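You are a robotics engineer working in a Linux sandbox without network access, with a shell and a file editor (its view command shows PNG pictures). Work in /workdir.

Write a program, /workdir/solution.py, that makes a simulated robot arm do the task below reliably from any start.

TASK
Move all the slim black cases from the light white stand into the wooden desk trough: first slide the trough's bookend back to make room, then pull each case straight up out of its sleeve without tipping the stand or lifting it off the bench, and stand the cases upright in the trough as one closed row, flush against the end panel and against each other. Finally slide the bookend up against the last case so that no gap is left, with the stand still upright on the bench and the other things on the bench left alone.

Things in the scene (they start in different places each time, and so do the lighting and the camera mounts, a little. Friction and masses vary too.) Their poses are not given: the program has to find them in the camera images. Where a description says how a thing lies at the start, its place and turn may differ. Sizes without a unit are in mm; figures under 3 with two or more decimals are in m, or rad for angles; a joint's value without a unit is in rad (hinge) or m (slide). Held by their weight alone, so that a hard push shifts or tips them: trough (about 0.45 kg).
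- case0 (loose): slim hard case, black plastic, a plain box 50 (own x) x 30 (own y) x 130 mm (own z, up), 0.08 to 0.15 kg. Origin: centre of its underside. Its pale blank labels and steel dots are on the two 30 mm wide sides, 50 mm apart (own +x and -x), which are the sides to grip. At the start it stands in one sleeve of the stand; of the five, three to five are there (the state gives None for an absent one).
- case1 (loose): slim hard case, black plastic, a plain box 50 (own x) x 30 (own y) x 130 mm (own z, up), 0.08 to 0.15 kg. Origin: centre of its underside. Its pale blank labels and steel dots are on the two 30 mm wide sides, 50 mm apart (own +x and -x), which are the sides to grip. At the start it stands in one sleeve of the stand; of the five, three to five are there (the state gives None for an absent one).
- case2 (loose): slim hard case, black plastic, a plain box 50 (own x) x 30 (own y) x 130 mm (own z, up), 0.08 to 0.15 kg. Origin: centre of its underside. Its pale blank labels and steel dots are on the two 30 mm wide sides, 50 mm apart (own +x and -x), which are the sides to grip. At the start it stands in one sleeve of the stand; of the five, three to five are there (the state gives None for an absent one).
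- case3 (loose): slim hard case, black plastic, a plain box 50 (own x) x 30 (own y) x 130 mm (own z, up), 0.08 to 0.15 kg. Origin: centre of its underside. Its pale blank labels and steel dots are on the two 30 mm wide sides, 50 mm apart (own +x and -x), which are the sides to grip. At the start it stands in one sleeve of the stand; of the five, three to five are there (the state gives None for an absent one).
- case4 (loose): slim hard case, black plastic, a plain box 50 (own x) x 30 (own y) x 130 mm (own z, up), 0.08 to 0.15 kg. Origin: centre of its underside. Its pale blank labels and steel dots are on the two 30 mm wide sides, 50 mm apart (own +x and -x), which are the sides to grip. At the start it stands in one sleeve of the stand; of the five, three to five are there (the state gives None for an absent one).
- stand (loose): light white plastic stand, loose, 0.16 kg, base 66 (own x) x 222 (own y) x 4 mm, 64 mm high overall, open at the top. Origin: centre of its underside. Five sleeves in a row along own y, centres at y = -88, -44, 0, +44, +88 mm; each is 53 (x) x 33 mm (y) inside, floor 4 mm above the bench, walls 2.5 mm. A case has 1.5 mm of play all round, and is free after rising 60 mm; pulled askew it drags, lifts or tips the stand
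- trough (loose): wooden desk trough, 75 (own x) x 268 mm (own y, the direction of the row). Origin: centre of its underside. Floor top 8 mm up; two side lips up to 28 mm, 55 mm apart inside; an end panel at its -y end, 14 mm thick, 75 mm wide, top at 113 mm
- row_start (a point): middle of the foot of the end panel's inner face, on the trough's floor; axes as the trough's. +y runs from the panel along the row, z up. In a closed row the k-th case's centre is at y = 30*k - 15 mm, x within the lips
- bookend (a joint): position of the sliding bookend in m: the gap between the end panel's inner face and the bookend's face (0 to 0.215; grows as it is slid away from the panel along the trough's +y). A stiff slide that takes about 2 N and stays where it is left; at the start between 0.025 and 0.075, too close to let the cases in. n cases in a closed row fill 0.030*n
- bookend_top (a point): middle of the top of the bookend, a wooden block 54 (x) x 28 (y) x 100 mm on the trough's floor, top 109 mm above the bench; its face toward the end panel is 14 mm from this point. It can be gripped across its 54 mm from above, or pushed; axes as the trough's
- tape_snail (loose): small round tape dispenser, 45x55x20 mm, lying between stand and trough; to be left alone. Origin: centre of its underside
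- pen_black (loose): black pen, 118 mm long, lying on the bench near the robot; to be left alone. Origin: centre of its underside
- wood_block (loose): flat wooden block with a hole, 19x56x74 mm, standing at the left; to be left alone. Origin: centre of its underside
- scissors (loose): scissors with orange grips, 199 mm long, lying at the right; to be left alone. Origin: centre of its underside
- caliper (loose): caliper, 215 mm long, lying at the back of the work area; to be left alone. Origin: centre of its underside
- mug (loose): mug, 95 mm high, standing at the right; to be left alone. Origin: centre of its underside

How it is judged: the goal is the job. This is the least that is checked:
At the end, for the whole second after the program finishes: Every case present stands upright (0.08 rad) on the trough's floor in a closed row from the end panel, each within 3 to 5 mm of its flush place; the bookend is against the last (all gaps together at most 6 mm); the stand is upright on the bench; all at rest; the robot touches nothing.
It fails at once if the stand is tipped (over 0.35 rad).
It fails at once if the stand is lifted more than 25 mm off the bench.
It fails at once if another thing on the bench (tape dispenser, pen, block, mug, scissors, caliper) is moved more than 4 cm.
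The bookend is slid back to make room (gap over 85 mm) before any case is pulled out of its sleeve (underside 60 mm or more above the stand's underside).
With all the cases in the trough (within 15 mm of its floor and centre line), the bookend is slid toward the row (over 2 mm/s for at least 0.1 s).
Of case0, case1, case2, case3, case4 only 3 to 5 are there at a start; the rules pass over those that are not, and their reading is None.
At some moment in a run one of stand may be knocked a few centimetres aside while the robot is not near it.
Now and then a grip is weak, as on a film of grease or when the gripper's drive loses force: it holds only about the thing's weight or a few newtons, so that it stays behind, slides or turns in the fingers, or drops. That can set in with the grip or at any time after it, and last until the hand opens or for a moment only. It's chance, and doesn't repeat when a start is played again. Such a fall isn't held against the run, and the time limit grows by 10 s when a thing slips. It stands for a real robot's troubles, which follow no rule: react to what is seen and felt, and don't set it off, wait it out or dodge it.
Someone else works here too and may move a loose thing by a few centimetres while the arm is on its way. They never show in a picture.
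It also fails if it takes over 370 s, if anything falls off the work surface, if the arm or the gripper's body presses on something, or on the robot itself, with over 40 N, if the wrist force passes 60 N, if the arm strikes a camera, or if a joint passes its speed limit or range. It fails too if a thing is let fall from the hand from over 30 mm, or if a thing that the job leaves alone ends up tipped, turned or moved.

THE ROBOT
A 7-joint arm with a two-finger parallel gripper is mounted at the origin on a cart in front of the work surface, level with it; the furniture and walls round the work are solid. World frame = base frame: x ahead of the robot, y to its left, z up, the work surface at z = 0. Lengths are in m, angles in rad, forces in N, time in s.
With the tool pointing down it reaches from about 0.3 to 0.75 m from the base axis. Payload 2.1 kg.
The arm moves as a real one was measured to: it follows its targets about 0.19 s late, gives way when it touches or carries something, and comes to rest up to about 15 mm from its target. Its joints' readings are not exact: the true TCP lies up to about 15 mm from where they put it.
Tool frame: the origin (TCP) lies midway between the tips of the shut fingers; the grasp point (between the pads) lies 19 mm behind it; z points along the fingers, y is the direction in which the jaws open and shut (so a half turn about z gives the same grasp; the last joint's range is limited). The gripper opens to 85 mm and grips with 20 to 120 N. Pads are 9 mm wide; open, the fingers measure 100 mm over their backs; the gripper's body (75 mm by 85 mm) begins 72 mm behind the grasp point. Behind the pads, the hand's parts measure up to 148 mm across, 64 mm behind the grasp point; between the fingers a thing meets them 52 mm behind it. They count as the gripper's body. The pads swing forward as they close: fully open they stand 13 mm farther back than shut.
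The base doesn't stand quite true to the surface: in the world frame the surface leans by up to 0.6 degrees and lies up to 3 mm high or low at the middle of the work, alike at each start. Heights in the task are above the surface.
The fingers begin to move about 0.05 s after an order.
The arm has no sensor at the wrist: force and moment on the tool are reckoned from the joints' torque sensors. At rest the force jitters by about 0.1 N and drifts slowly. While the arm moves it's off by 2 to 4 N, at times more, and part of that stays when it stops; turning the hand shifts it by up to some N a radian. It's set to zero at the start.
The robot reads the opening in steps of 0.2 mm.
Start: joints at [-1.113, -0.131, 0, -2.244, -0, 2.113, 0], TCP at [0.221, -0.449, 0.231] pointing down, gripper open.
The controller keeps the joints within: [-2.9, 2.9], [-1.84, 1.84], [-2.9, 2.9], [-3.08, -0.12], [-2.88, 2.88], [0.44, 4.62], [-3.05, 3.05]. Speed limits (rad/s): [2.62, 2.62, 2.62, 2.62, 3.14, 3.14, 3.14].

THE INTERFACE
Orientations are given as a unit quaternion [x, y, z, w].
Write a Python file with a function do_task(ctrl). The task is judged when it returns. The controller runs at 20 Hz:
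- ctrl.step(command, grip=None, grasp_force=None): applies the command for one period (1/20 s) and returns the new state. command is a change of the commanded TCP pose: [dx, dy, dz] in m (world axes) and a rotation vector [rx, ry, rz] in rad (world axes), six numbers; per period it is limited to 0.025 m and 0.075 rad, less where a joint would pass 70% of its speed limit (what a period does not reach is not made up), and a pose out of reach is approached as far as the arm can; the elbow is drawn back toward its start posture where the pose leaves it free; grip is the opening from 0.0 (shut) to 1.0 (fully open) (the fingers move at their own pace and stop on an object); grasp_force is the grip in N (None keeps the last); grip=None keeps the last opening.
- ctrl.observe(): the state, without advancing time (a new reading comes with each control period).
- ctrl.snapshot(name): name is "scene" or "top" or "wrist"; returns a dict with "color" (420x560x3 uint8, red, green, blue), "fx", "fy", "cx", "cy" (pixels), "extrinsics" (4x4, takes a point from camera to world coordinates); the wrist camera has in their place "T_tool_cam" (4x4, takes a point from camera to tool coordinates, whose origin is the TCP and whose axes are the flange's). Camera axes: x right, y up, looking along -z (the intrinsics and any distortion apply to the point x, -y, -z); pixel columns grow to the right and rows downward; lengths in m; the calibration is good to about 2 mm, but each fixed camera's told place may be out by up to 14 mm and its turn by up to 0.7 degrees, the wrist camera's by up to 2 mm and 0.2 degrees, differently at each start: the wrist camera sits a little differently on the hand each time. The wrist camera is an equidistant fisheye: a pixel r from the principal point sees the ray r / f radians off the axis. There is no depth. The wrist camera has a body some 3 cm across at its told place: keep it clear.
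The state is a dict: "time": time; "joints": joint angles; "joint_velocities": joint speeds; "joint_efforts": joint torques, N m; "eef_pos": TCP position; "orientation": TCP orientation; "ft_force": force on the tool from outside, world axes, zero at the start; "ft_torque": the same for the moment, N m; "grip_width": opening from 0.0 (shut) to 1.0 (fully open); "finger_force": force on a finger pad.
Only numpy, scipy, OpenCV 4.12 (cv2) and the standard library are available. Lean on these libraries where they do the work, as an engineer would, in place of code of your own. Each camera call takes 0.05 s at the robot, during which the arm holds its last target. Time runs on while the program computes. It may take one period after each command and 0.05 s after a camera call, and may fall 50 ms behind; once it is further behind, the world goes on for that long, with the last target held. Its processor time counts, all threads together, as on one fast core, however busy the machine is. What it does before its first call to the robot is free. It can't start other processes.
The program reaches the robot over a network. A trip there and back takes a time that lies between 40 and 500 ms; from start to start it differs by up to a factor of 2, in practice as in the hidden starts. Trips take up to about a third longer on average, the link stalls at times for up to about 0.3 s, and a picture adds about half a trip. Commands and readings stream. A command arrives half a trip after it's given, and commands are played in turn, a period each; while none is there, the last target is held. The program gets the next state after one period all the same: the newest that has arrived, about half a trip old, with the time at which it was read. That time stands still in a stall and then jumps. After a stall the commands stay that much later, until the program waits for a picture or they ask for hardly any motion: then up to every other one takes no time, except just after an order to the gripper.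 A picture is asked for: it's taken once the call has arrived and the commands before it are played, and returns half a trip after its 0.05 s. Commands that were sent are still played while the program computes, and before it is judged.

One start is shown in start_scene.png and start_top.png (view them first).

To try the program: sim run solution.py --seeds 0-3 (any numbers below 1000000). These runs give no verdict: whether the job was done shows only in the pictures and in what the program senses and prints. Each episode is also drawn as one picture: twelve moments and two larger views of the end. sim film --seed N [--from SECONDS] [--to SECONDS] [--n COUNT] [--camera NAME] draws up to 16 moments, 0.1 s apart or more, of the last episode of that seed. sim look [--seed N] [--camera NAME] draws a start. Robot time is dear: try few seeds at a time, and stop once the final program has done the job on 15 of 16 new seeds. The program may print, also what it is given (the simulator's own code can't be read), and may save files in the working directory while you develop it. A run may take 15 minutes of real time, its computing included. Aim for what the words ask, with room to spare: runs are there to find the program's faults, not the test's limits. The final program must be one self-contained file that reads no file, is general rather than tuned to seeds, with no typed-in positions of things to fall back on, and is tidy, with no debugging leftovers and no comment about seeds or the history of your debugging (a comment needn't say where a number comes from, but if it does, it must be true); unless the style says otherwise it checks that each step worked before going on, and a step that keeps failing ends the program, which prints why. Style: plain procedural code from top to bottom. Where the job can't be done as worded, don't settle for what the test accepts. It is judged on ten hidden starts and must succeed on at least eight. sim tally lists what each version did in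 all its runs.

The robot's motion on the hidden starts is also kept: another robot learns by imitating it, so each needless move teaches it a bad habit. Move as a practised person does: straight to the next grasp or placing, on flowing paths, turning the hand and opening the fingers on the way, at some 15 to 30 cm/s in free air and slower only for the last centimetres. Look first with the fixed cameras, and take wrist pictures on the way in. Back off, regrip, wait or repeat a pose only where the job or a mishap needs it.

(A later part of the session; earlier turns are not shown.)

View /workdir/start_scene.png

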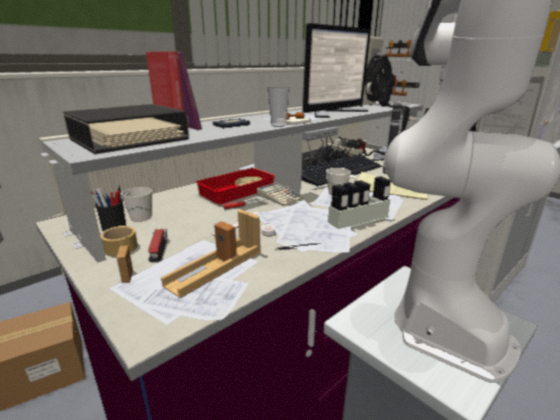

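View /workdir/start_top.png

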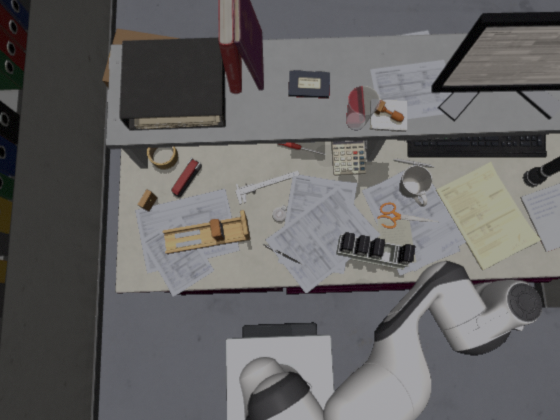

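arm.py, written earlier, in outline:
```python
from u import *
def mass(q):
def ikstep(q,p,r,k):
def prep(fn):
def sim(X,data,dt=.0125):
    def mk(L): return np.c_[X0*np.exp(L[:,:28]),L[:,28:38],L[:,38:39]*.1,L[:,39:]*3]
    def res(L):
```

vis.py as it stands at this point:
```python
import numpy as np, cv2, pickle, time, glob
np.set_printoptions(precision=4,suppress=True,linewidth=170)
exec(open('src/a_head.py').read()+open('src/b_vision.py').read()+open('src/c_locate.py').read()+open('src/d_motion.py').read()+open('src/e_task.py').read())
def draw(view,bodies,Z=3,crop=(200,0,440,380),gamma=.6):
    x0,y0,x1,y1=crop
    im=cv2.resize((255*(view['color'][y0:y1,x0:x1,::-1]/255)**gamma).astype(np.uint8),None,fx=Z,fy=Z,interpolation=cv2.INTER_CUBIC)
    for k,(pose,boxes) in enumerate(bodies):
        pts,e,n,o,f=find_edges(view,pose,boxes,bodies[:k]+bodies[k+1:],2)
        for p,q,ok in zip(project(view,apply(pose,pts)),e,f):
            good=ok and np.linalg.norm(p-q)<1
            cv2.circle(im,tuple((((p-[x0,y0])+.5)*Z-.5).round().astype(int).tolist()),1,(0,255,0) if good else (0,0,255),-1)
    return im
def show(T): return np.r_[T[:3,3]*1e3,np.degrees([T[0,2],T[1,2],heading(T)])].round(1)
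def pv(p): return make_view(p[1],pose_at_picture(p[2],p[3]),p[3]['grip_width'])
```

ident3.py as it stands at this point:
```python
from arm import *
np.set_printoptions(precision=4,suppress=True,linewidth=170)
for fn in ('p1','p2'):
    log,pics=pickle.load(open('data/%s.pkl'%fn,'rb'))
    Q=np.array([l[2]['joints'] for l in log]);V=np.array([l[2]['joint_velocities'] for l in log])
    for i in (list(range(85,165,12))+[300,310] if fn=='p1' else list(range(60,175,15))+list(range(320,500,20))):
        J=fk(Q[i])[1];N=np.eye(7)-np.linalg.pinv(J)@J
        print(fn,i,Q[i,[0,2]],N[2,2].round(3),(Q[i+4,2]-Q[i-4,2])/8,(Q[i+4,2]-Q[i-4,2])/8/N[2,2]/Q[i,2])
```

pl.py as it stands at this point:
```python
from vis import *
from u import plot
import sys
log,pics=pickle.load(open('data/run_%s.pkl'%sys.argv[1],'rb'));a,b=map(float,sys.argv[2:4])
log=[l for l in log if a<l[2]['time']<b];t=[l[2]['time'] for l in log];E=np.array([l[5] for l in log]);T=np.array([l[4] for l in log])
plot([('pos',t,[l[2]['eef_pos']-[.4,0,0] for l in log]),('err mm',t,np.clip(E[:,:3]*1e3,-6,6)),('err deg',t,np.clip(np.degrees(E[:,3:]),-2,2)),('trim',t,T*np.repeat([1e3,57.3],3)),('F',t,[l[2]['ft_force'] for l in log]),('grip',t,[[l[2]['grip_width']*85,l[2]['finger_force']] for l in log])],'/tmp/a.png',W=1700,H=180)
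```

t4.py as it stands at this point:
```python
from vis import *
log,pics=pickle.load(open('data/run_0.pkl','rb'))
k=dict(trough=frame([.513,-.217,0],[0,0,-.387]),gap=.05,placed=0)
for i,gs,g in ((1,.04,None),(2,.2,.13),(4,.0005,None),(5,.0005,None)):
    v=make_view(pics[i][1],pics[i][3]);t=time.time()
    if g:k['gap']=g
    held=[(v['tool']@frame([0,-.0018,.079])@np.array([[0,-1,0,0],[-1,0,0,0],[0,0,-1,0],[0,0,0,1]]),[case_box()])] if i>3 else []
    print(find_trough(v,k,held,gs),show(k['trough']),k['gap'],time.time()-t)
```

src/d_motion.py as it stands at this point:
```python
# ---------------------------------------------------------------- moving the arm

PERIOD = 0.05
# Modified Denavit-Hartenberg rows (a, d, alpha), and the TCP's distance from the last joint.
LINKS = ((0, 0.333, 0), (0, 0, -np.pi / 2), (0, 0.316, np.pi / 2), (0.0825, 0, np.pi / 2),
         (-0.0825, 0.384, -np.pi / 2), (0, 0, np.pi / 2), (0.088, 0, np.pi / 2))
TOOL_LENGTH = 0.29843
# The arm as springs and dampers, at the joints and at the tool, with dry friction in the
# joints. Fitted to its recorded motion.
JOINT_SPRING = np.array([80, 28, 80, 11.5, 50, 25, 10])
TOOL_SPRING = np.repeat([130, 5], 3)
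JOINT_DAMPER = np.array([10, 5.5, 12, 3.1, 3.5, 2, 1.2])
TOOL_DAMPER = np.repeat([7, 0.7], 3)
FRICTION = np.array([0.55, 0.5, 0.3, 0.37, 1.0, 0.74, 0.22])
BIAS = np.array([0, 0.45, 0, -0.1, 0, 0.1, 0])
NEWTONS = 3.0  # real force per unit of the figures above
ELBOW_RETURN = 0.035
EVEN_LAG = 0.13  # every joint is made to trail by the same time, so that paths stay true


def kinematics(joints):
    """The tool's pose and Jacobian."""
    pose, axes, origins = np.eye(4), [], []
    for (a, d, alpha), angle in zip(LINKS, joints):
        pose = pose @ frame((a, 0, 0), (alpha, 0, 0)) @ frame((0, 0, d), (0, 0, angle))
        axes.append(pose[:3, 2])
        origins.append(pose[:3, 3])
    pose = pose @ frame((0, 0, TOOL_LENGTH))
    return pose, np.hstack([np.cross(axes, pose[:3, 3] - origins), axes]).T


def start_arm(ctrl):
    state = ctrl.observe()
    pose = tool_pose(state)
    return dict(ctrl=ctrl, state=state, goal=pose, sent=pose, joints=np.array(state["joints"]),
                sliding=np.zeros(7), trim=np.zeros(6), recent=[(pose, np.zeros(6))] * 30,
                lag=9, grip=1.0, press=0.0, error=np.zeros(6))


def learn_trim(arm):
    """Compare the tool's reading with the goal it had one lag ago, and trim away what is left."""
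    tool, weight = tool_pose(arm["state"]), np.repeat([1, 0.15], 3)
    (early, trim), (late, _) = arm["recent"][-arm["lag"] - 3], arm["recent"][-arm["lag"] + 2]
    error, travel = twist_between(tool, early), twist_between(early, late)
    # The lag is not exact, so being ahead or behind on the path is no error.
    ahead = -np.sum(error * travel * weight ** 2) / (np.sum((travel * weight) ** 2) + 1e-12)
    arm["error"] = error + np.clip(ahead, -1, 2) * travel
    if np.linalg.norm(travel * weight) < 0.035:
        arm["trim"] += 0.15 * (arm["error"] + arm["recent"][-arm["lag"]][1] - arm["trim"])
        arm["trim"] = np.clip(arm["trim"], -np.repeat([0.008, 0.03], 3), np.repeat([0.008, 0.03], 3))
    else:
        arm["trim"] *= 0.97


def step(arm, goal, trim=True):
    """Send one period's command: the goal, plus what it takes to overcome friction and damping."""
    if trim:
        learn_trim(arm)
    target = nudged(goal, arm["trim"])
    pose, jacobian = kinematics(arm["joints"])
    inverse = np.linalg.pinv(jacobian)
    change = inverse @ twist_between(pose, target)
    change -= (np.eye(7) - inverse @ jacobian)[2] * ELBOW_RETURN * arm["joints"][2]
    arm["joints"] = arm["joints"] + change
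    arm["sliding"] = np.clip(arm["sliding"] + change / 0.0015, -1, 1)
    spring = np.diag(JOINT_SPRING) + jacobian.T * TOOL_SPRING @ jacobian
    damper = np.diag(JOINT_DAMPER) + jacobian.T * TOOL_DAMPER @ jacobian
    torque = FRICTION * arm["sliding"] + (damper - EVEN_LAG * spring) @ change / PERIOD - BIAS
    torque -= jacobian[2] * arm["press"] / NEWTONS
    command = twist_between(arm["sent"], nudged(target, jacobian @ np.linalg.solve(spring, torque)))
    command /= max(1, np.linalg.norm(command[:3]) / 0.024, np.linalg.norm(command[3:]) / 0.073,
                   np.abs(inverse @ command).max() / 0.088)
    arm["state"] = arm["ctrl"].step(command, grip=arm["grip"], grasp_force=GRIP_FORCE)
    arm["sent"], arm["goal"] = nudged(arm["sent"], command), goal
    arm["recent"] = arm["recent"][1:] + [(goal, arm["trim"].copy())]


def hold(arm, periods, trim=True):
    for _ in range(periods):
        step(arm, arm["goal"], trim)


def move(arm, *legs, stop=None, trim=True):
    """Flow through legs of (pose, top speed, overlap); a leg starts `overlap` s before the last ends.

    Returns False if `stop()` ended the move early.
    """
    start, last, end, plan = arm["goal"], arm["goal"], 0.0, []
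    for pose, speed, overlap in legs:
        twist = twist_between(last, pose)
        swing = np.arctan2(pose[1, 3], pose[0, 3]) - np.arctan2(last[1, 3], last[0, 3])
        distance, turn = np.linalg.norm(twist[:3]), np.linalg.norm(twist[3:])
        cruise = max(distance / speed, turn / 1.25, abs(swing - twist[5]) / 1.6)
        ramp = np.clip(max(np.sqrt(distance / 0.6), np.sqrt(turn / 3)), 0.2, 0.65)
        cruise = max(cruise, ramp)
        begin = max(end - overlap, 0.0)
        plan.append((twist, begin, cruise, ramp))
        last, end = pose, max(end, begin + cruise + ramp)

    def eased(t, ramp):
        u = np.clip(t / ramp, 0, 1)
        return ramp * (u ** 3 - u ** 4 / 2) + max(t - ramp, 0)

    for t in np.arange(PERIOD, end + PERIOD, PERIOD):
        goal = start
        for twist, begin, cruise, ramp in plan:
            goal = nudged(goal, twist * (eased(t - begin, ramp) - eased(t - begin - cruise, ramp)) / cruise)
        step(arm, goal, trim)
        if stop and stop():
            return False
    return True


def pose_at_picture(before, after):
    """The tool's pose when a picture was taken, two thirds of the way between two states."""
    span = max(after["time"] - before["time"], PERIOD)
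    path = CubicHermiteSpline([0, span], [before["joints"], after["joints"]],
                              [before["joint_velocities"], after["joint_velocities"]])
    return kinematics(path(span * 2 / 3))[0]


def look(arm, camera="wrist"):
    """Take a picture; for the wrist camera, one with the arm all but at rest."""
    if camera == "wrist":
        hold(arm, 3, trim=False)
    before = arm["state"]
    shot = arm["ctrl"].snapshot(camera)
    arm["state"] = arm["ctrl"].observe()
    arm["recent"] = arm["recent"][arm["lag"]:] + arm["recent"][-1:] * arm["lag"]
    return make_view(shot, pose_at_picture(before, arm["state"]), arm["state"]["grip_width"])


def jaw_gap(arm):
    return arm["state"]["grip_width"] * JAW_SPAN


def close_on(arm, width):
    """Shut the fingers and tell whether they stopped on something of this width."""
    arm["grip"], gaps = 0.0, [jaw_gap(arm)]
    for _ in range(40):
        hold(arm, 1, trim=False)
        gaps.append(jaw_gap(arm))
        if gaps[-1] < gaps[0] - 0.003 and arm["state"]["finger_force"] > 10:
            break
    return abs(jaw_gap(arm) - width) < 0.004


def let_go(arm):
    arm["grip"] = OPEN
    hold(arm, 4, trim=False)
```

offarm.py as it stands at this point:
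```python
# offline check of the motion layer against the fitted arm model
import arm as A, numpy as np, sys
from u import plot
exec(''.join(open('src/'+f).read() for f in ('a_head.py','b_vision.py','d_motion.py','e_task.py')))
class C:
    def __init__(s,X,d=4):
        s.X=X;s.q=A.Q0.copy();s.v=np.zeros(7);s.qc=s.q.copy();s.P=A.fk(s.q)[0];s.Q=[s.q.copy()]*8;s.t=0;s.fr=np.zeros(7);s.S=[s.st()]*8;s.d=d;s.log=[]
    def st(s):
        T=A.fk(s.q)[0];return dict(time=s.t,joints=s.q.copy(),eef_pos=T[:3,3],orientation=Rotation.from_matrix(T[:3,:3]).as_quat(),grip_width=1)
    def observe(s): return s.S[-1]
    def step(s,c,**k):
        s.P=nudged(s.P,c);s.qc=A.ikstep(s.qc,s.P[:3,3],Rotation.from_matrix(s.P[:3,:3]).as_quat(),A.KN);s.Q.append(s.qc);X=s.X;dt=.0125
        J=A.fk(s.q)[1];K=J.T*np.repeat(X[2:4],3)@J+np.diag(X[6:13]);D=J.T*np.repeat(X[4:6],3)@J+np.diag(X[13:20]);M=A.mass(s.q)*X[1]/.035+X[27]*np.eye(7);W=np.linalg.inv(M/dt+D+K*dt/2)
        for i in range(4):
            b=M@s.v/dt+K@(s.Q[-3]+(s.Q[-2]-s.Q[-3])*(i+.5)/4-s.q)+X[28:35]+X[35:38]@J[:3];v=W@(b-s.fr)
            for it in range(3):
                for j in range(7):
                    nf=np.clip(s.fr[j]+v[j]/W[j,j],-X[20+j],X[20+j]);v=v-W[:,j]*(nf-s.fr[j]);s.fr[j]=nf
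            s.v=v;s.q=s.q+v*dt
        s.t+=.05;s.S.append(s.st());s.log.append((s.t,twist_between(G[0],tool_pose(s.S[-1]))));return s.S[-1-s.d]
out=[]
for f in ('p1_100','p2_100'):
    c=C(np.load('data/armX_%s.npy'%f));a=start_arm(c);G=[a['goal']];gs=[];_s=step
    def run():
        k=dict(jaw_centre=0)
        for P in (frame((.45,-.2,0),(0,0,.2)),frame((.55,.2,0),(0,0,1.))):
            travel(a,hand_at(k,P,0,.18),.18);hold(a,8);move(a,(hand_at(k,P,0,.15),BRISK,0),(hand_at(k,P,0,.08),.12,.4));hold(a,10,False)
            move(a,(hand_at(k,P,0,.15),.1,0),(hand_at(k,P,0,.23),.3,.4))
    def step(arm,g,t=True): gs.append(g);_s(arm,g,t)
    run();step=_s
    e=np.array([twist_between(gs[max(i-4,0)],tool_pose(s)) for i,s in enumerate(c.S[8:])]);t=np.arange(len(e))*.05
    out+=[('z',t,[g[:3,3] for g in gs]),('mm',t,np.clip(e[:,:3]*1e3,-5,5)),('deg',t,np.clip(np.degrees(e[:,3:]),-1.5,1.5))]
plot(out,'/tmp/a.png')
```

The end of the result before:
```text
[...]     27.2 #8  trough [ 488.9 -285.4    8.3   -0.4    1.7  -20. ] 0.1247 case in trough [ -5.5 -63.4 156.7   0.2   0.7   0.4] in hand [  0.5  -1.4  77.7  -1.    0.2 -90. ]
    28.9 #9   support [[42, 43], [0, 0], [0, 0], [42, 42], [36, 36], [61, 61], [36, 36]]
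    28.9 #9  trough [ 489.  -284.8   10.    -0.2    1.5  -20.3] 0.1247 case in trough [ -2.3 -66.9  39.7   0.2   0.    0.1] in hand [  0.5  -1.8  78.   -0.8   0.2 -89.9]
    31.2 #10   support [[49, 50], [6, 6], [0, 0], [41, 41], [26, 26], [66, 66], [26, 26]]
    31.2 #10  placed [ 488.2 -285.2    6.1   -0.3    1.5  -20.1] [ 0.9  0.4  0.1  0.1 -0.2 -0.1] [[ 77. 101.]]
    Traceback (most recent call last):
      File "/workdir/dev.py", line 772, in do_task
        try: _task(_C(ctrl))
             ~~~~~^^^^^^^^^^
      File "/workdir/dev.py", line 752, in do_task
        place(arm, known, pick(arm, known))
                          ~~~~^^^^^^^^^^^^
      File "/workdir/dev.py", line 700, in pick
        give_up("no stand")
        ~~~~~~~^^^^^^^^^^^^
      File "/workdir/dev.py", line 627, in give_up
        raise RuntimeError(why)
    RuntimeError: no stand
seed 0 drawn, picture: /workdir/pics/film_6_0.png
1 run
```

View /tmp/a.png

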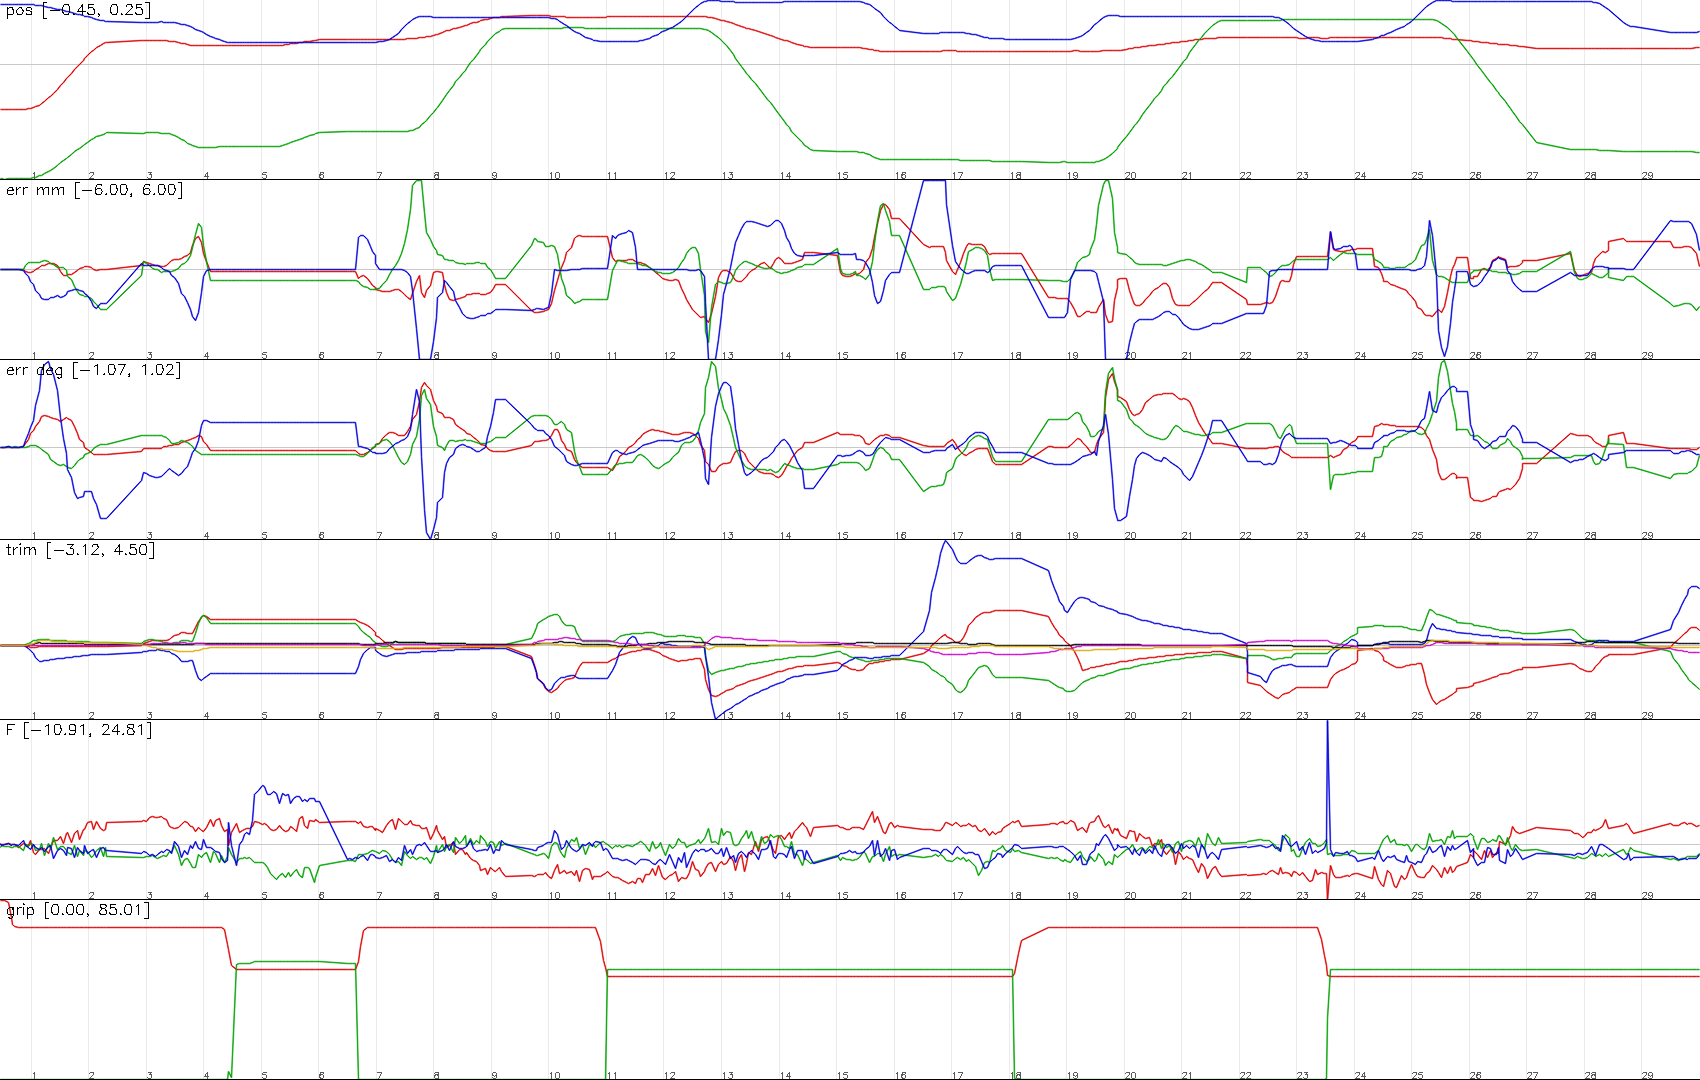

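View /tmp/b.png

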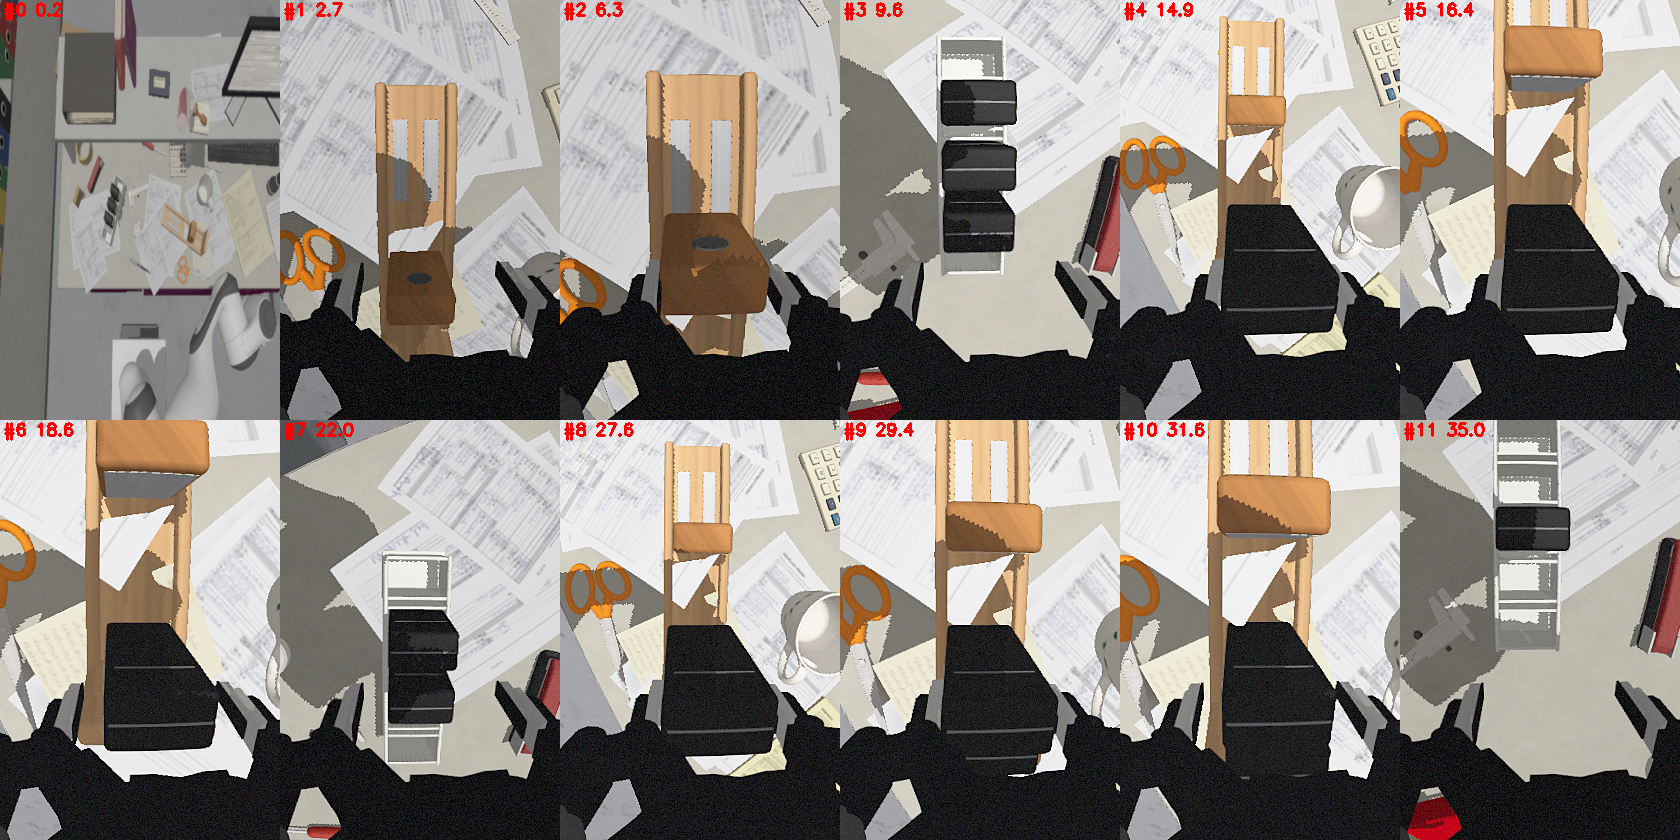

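```bash
cd /workdir; cat > arm2.py <<'E'
from arm import *
import sys
from scipy.optimize import least_squares
np.set_printoptions(precision=3,suppress=True,linewidth=170)
dt=1/60;NS=int(5.5/dt)
def segs(fn,sid):
    log,pics=pickle.load(open(fn,'rb'))[:2]
    q=Q0.copy();C=[]
    for l in log: q=ikstep(q,l[0],l[1],KN);C.append(q)
    C=np.array(C);t=np.array([l[2]['time'] for l in log]);Q=np.array([l[2]['joints'] for l in log]);V=np.array([l[2]['joint_velocities'] for l in log])
    ff=np.array([l[2]['finger_force'] for l in log]);gw=np.array([l[2]['grip_width'] for l in log])*85
    cuts=sorted(set([0]+[p[4] for p in pics if p[4]<len(t)]+[len(t)])) if pics else [0,52,120,175,250,340,410,len(t)]
    out=[]
    for a,b in zip(cuts[:-1],cuts[1:]):
        if b-a<15: continue
        off=t[a:b]-np.arange(b-a)*.05
        ts=np.arange(b-a)*.05+np.median(off)
        if np.abs(off-np.median(off)).max()>.12: continue
        T=t[a]+np.arange(NS)*dt
        valid=(T<t[b-1]);bad=np.flatnonzero((ff[a:b]>5)&(gw[a:b]>51))
        if len(bad): valid&=T<t[a+bad[0]]-.1
        if 'run' in fn and ff[a]>5 and log[a][2]['eef_pos'][2]<.14: valid&=T<t[a]+.9
        if valid.sum()<40: continue
        Qi=np.array([np.interp(T,t[a:b],Q[a:b,j]) for j in range(7)]).T
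        c=np.vstack([C[max(a-1,0)],C[a:b]]);ts=np.r_[ts[0]-.05,ts]
        Js=np.array([fk(x)[1] for x in Qi[::3]]);Ms=np.array([mass(x) for x in Qi[::3]])
        n=np.array([np.linalg.svd(J)[2][-1] for J in Js]);n/=n[:,2:3]
        Ci=np.array([np.interp(T-.0,ts,c[:,j]) for j in range(7)]).T
        d=np.mean((np.interp(T-.42,ts,c[:,2])-Qi[:,2])[valid])
        Ci-=np.repeat(n,3,0)[:NS]*d
        out.append(dict(Q=Qi,C=Ci,J=Js,M=Ms,v0=V[a],valid=valid,load=np.interp(T,t,(ff>5)&(gw<51)),sid=sid,name=(fn,round(t[a],1))))
    return out
files=sys.argv[2:]
S=sum([segs('data/%s.pkl'%f,i) for i,f in enumerate(files)],[]);print(len(S))
Qm,Cm,Jm,Mm,v0,valid,load,sid=(np.array([s[k] for s in S]) for k in 'Q C J M v0 valid load sid'.split());ns=len(S)
#   Kx Kr Dx Dr | Kq | Dq | f | arm, filter, stribeck
P0=np.r_[400,15,25,2, 200,80,200,35,100,70,25, 25,15,25,9,9,6,3, 1.5,1.5,1,1.1,2.5,2.2,.6, .1,.05]
NP=len(P0)
def sim(L,dl):
    B=len(L);X=P0*np.exp(L[:,:NP]);bias=L[:,NP:NP+7];I=np.eye(7)
    q=np.tile(Qm[:,0],(B,1,1));v=np.tile(v0,(B,1,1));fr=np.zeros_like(q);f=X[:,None,18:25];out=[];cf=np.tile(Cm[:,0],(B,1,1));al=(dt/(dt+X[:,26]))[:,None,None];ar=np.arange(ns)
    for k in range(NS):
        out.append(q)
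        if k%3==0:
            J=Jm[:,k//3];A=J[:,:3].transpose(0,2,1)@J[:,:3];Bq=J[:,3:].transpose(0,2,1)@J[:,3:];x=X[:,:,None,None,None]
            K=x[:,0]*A+x[:,1]*Bq+X[:,None,4:11,None]*I;D=x[:,2]*A+x[:,3]*Bq+X[:,None,11:18,None]*I;M=Mm[:,k//3]+x[:,25]*I
            W=np.linalg.inv(M/dt+D+K*dt/2)
        u=np.maximum(k+.5-dl/dt,0);i=u.astype(int);w=(u-i)[...,None];c=Cm[ar,i]*(1-w)+Cm[ar,np.minimum(i+1,NS-1)]*w
        cf=cf+al*(c-cf)
        b=(M@v[...,None]/dt+K@(cf-q)[...,None])[...,0]+bias[:,None]-J[:,2]*1.1*load[:,k,None]
        v=(W@(b-fr)[...,None])[...,0]
        for it in range(3):
            for j in range(7):
                nf=np.clip(fr[...,j]+v[...,j]/W[...,j,j],-f[...,j],f[...,j]);v=v-W[...,j]*(nf-fr[...,j])[...,None];fr[...,j]=nf
        q=q+v*dt
    return np.array(out).transpose(1,2,0,3)[:,:,::3]-Qm[:,::3]
def res(L,dl):
    e=sim(L,dl)*valid[:,::3,None];c=np.einsum('snij,bsnj->bsni',Jm,e)*[1e3,1e3,1e3,200,200,200]
    return np.concatenate([c,e*[20,100,20,100,100,100,50]],-1).reshape(len(L),ns,-1)
n=NP+7;pw=np.r_[np.full(NP,float(sys.argv[1])),np.full(7,2.)]
def fun(x): return np.r_[res(x[None,:n],x[None,n:]).ravel(),x[:n]*pw]
def jac(x):
    h=.004;L=np.vstack([x[:n],x[:n]+np.eye(n)*h,x[:n]]);dl=np.tile(x[n:],(n+2,1));dl[-1]+=.002;r=res(L,dl)
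    Jd=np.zeros((ns,)+r[0].shape);Jd[np.arange(ns),np.arange(ns)]=(r[-1]-r[0])/.002
    return np.vstack([np.vstack([((r[1:-1]-r[0])/h).reshape(n,-1),Jd.reshape(ns,-1)]).T,np.c_[np.diag(pw),np.zeros((n,ns))]])
r=least_squares(fun,np.r_[np.zeros(n),np.full(ns,.22)],jac,loss='soft_l1',f_scale=.7,max_nfev=30,x_scale=np.r_[np.ones(n),np.full(ns,.1)]);x=r.x;X=P0*np.exp(x[:NP])
print(r.cost,X[:4],X[4:11],X[11:18],X[18:25],X[25:],x[NP:n],x[n:],sep='\n');np.save('data/X2.npy',np.r_[X,x[NP:n]])
R_=res(x[None,:n],x[None,n:])[0].reshape(ns,-1,13)[valid[:,::3]];print(np.sqrt((R_**2).mean(0)));t=np.arange(len(R_))*.05
plot([('mm',t,R_[:,:3]),('deg',t,R_[:,3:6]/200*57.3),('q',t,R_[:,6:]/[20,100,20,100,100,100,50]*1e3)],'/tmp/a.png',W=1700,H=280)
E
time OMP_NUM_THREADS=1 python3 arm2.py 3 p1 p2 run_0
```

View /tmp/a.png

```text
20
Traceback (most recent call last):
  File "/workdir/arm2.py", line 66, in <module>
    r=least_squares(fun,np.r_[np.zeros(n),np.full(ns,.22)],jac,loss='soft_l1',f_scale=.7,max_nfev=30,x_scale=np.r_[np.ones(n),np.full(ns,.1)]);x=r.x;X=P0*np.exp(x[:NP])
  File "/workdir/arm2.py", line 61, in fun
    def fun(x): return np.r_[res(x[None,:n],x[None,n:]).ravel(),x[:n]*pw]
                             ~~~^^^^^^^^^^^^^^^^^^^^^^^
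  File "/workdir/arm2.py", line 58, in res
    e=sim(L,dl)*valid[:,::3,None];c=np.einsum('snij,bsnj->bsni',Jm,e)*[1e3,1e3,1e3,200,200,200]
      ~~~^^^^^^
  File "/workdir/arm2.py", line 48, in sim
    u=np.maximum(k+.5-dl/dt,0);i=u.astype(int);w=(u-i)[...,None];c=Cm[ar,i]*(1-w)+Cm[ar,np.minimum(i+1,NS-1)]*w
                                                                   ~~^^^^^^
IndexError: index 330 is out of bounds for axis 1 with size 330

real	0m2.641s
user	0m2.532s
sys	0m0.096s
```

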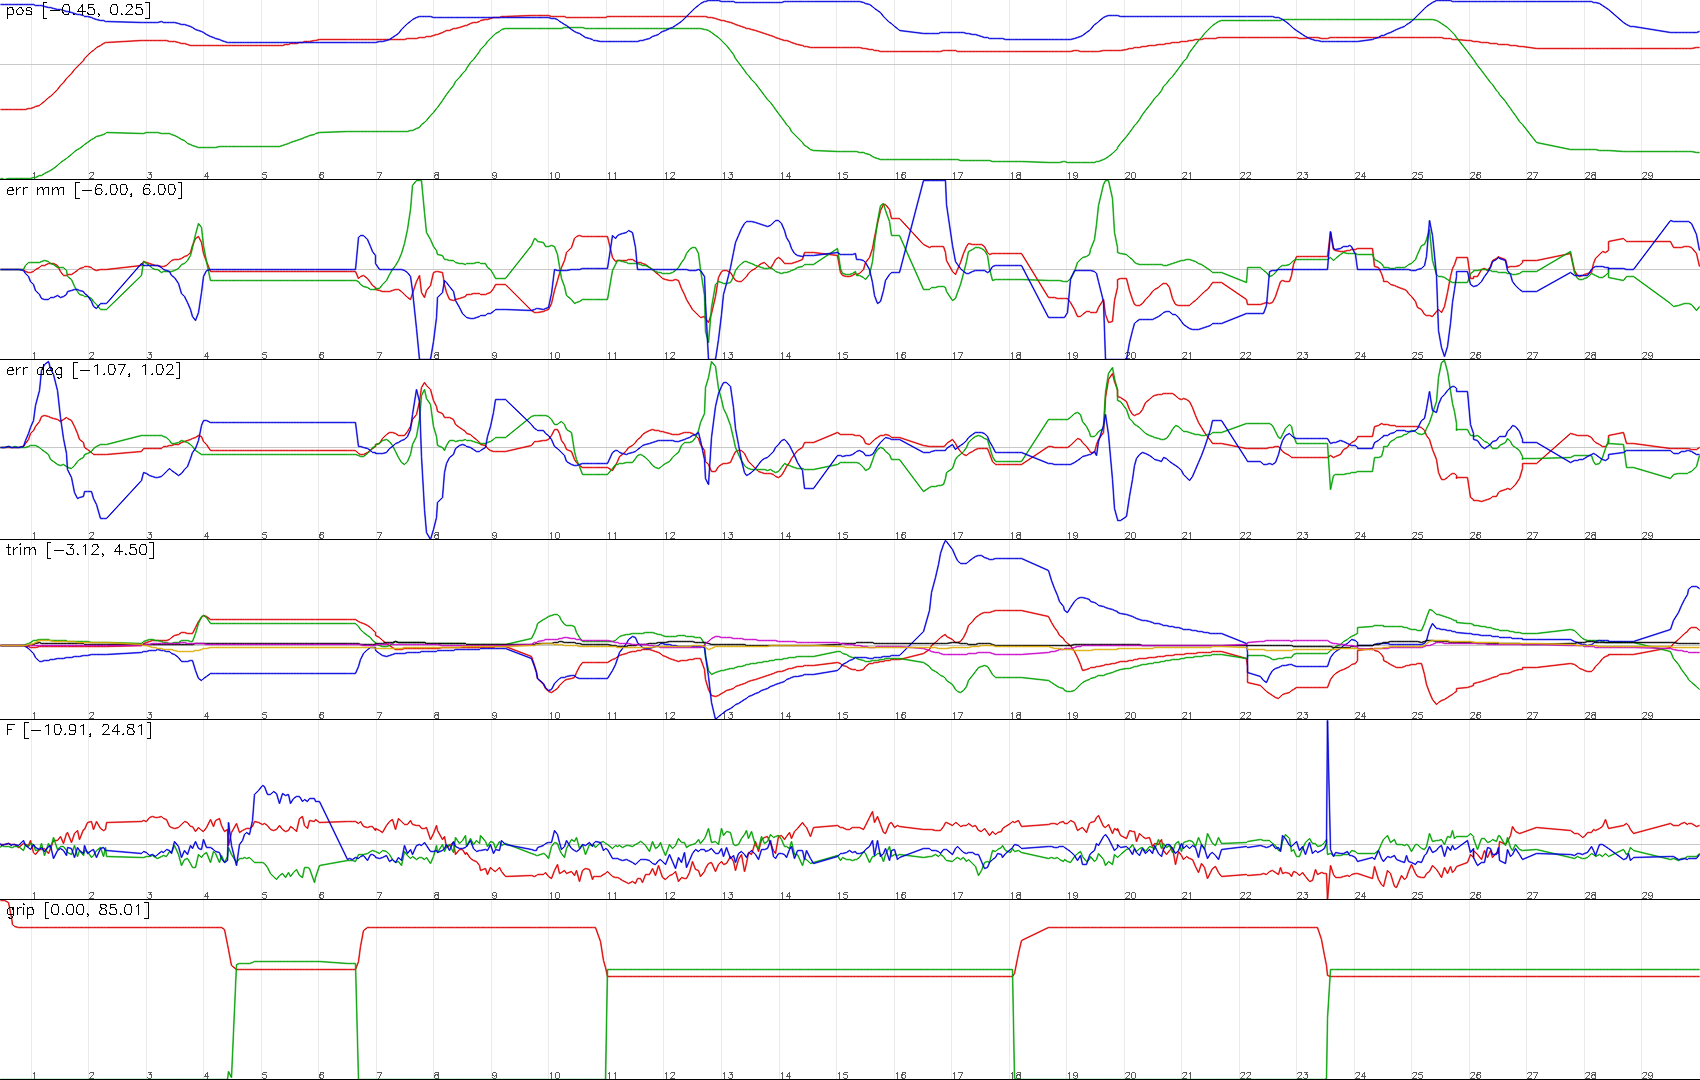

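```bash
cd /workdir; python3 - <<'E'
s=open('arm2.py').read()
s=s.replace("c=np.vstack([C[max(a-1,0)],C[a:b]]);ts=np.r_[ts[0]-.05,ts]","pre=1 if pics else 12;c=C[np.maximum(np.arange(a-pre,b),0)];ts=np.r_[ts[0]-.05*np.arange(pre,0,-1),ts]")
s=s.replace("Ci=np.array([np.interp(T-.0,ts,c[:,j])","Ci=np.array([np.interp(T[0]+np.arange(-30,NS)*dt,ts,c[:,j])").replace("Ci-=np.repeat(n,3,0)[:NS]*d","Ci-=np.repeat(n,3,0)[np.clip(np.arange(-30,NS),0,NS-1)]*d")
s=s.replace("u=np.maximum(k+.5-dl/dt,0)","u=np.clip(k+30.5-dl/dt,0,NS+28)").replace("Cm[ar,np.minimum(i+1,NS-1)]","Cm[ar,i+1]").replace("cf=np.tile(Cm[:,0]","cf=np.tile(Cm[:,14]").replace("np.full(ns,.1)]","np.full(ns,.05)]")
open('arm2.py','w').write(s)
E
time OMP_NUM_THREADS=1 python3 arm2.py 3 p1 p2 run_0
```

View /tmp/a.png

```text
20
1311.9897068050761
[311.15    4.41   16.763   0.568]
[364.1    75.909 363.794  26.181 241.054  68.073   2.914]
[38.396 14.646 40.957  7.685 37.736  6.835  0.35 ]
[2.59  1.32  1.372 0.867 4.585 1.888 0.099]
[0.002 0.013]
[ 1.732  0.716 -0.726  0.144 -0.605  0.395 -0.003]
[0.243 0.28  0.222 0.25  0.216 0.283 0.235 0.31  0.297 0.29  0.293 0.295 0.308 0.302 0.25  0.252 0.247 0.234 0.233 0.234]
[0.969 1.024 1.384 0.301 0.465 0.418 0.082 0.222 0.08  0.372 0.165 0.363 0.13 ]

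real	0m10.816s
user	0m10.673s
sys	0m0.128s
```

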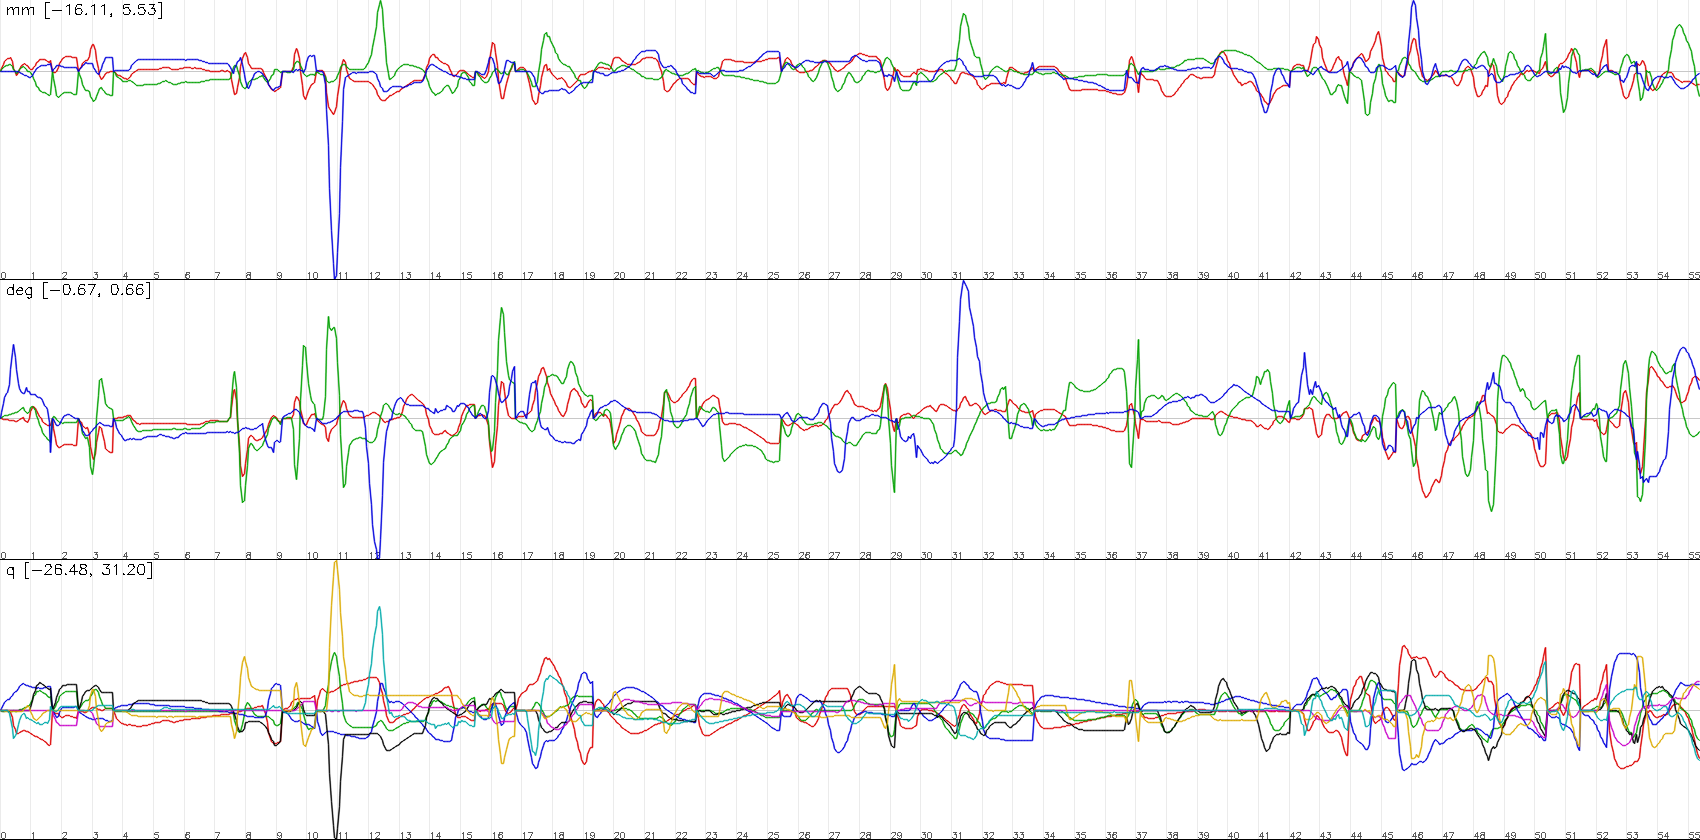

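```bash
cd /workdir; python3 - <<'E'
from vis import *
import arm as A
from scipy.optimize import nnls
log,_=pickle.load(open('data/run_0.pkl','rb'));rows=[];y=[]
for l in log[::20]:
    q=l[2]['joints'];T=np.eye(4);ax=[];o=[]
    for (a,d,al),t in zip(LINKS,q): T=T@frame((a,0,0),(al,0,0))@frame((0,0,d),(0,0,t));ax.append(T[:3,2]);o.append(T[:3,3])
    o=np.array(o);pts=[(2,o[2]),(3,o[3]),(4,o[4]),(6,o[6]),(7,(T@frame((0,0,TOOL_LENGTH)))[:3,3])];r=[]
    for n,p in pts:
        J=np.cross(ax,p-o)*(np.arange(7)<n)[:,None];r.append((J@J.T).ravel())
    rows.append(np.array(r).T);y.append(A.mass(q).ravel())
m,res=nnls(np.vstack(rows),np.concatenate(y));print(m);print((rows[5]@m).reshape(7,7).round(2));print(y[5].reshape(7,7).round(2))
E
python3 - <<'E'
s=open('/workdir/src/d_motion.py').read()
a=s.index('# The arm as springs');b=s.index('def hold(')
s=s[:a]+'''# The arm as masses on springs and dampers, at the joints and at the tool, with dry friction
# in the joints. Springs, dampers, friction and bias are fitted to its recorded motion.
JOINT_SPRING = np.array([360, 76, 360, 26, 240, 68, 3])
TOOL_SPRING = np.repeat([310, 4.4], 3)
JOINT_DAMPER = np.array([38, 14.6, 41, 7.7, 38, 6.8, 0.35])
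TOOL_DAMPER = np.repeat([17, 0.57], 3)
FRICTION = np.array([2.4, 1.3, 1.3, 0.85, 4.4, 1.85, 0.1])
BIAS = np.array([1.0, 0.7, -0.5, 0.15, -0.3, 0.4, 0])
MASSES = {3: 5.5, 4: 2.0, 6: 3.0, 7: 0.5}  # kg at the origin of a joint (from 0); 7 is the TCP
ELBOW_RETURN = 0.035


def kinematics(joints):
    """The tool's pose, its Jacobian and the arm's mass matrix."""
    pose, axes, origins = np.eye(4), [], []
    for (a, d, alpha), angle in zip(LINKS, joints):
        pose = pose @ frame((a, 0, 0), (alpha, 0, 0)) @ frame((0, 0, d), (0, 0, angle))
        axes.append(pose[:3, 2])
        origins.append(pose[:3, 3])
    pose = pose @ frame((0, 0, TOOL_LENGTH))
    points, inertia = np.array(origins + [pose[:3, 3]]), np.zeros((7, 7))
    for at, mass in MASSES.items():
        levers = np.cross(axes[:at], points[at] - points[:at])
        inertia[:at, :at] += mass * levers @ levers.T
    return pose, np.hstack([levers, axes]).T, inertia


def start_arm(ctrl):
    state = ctrl.observe()
    pose = tool_pose(state)
    return dict(ctrl=ctrl, state=state, goal=pose, sent=pose, joints=np.array(state["joints"]),
                speed=np.zeros(7), sliding=np.zeros(7), trim=np.zeros(6), lag=7,
                recent=[(pose, np.zeros(6))] * 30, grip=1.0, press=0.0, error=np.zeros(6))


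def learn_trim(arm):
    """Compare the tool's reading with the goal it had one lag ago, and trim away what is left."""
    weight, limit = np.repeat([1, 0.15], 3), np.repeat([0.005, 0.02], 3)
    early, (then, trim), late = (arm["recent"][k - arm["lag"]] for k in (-2, 0, 2))
    error, travel = twist_between(tool_pose(arm["state"]), then), twist_between(early[0], late[0])
    # The lag is not exact, so being a little ahead or behind on the path is no error.
    ahead = -np.sum(error * travel * weight ** 2) / (np.sum((travel * weight) ** 2) + 1e-12)
    arm["error"] = error + np.clip(ahead, -1, 1) * travel
    if np.linalg.norm(travel * weight) < 0.025:
        arm["trim"] = np.clip(arm["trim"] + 0.1 * (arm["error"] + trim - arm["trim"]), -limit, limit)


def step(arm, goal, trim=True):
    """Send one period's command: the goal, led by what the arm needs to keep up with it."""
    if trim:
        learn_trim(arm)
    pose, jacobian, inertia = kinematics(arm["joints"])
    inverse = np.linalg.pinv(jacobian)
    change = inverse @ twist_between(pose, nudged(goal, arm["trim"]))
    elbow = -(np.eye(7) - inverse @ jacobian)[2] * ELBOW_RETURN * arm["joints"][2]
    speed = (change + elbow) / PERIOD
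    arm["sliding"] = np.clip(arm["sliding"] + speed * PERIOD / 0.0015, -1, 1)
    spring = np.diag(JOINT_SPRING) + jacobian.T * TOOL_SPRING @ jacobian
    damper = np.diag(JOINT_DAMPER) + jacobian.T * TOOL_DAMPER @ jacobian
    torque = (inertia @ (speed - arm["speed"]) / PERIOD + damper @ (speed + arm["speed"]) / 2
              + FRICTION * arm["sliding"] - BIAS - jacobian[2] * arm["press"])
    command = twist_between(arm["sent"], nudged(pose, jacobian @ np.linalg.solve(spring, torque)))
    command /= max(1, np.linalg.norm(command[:3]) / 0.024, np.linalg.norm(command[3:]) / 0.073,
                   np.abs(inverse @ command + elbow).max() / 0.088)
    arm["state"] = arm["ctrl"].step(command, grip=arm["grip"], grasp_force=GRIP_FORCE)
    arm.update(sent=nudged(arm["sent"], command), goal=goal, speed=speed,
               joints=arm["joints"] + speed * PERIOD, recent=arm["recent"][1:] + [(goal, arm["trim"])])


'''+s[b:]
open('/workdir/src/d_motion.py','w').write(s)
s=open('/workdir/offarm.py').read()
s=s.replace("J=A.fk(s.q)[1];K=J.T*np.repeat(X[2:4],3)@J+np.diag(X[6:13]);D=J.T*np.repeat(X[4:6],3)@J+np.diag(X[13:20]);M=A.mass(s.q)*X[1]/.035+X[27]*np.eye(7)","J=A.fk(s.q)[1];K=J.T*np.repeat(X[0:2],3)@J+np.diag(X[4:11]);D=J.T*np.repeat(X[2:4],3)@J+np.diag(X[11:18]);M=A.mass(s.q)+X[25]*np.eye(7)")
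s=s.replace("+X[28:35]+X[35:38]@J[:3]","+X[27:34]").replace("X[20+j]","X[18+j]").replace("np.load('data/armX_%s.npy'%f)","np.load('data/X2.npy')*np.exp(np.random.default_rng(1).normal(size=34)*f)").replace("('p1_100','p2_100')","(0,.12)").replace("max(i-4,0)","max(i-2,0)")
open('/workdir/offarm.py','w').write(s)
E
python3 offarm.py
```

View /tmp/a.png

```text
[0.     4.9751 2.8288 2.3575 0.5322]
[[ 1.66 -0.02  1.54 -0.02 -0.05  0.   -0.  ]
 [-0.02  2.1  -0.05 -1.07  0.   -0.18  0.  ]
 [ 1.54 -0.05  1.45  0.   -0.04  0.01 -0.  ]
 [-0.02 -1.07  0.    1.19  0.    0.19 -0.  ]
 [-0.05  0.   -0.04  0.    0.02  0.   -0.  ]
 [ 0.   -0.18  0.01  0.19  0.    0.07 -0.  ]
 [-0.    0.   -0.   -0.   -0.   -0.    0.  ]]
[[ 1.73 -0.03  1.56 -0.03 -0.06  0.01 -0.01]
 [-0.03  2.1  -0.06 -1.06 -0.01 -0.18  0.  ]
 [ 1.56 -0.06  1.48 -0.01 -0.05  0.01 -0.01]
 [-0.03 -1.06 -0.01  1.16  0.02  0.21 -0.  ]
 [-0.06 -0.01 -0.05  0.02  0.05  0.    0.01]
 [ 0.01 -0.18  0.01  0.21  0.    0.07 -0.  ]
 [-0.01  0.   -0.01 -0.    0.01 -0.    0.01]]
```

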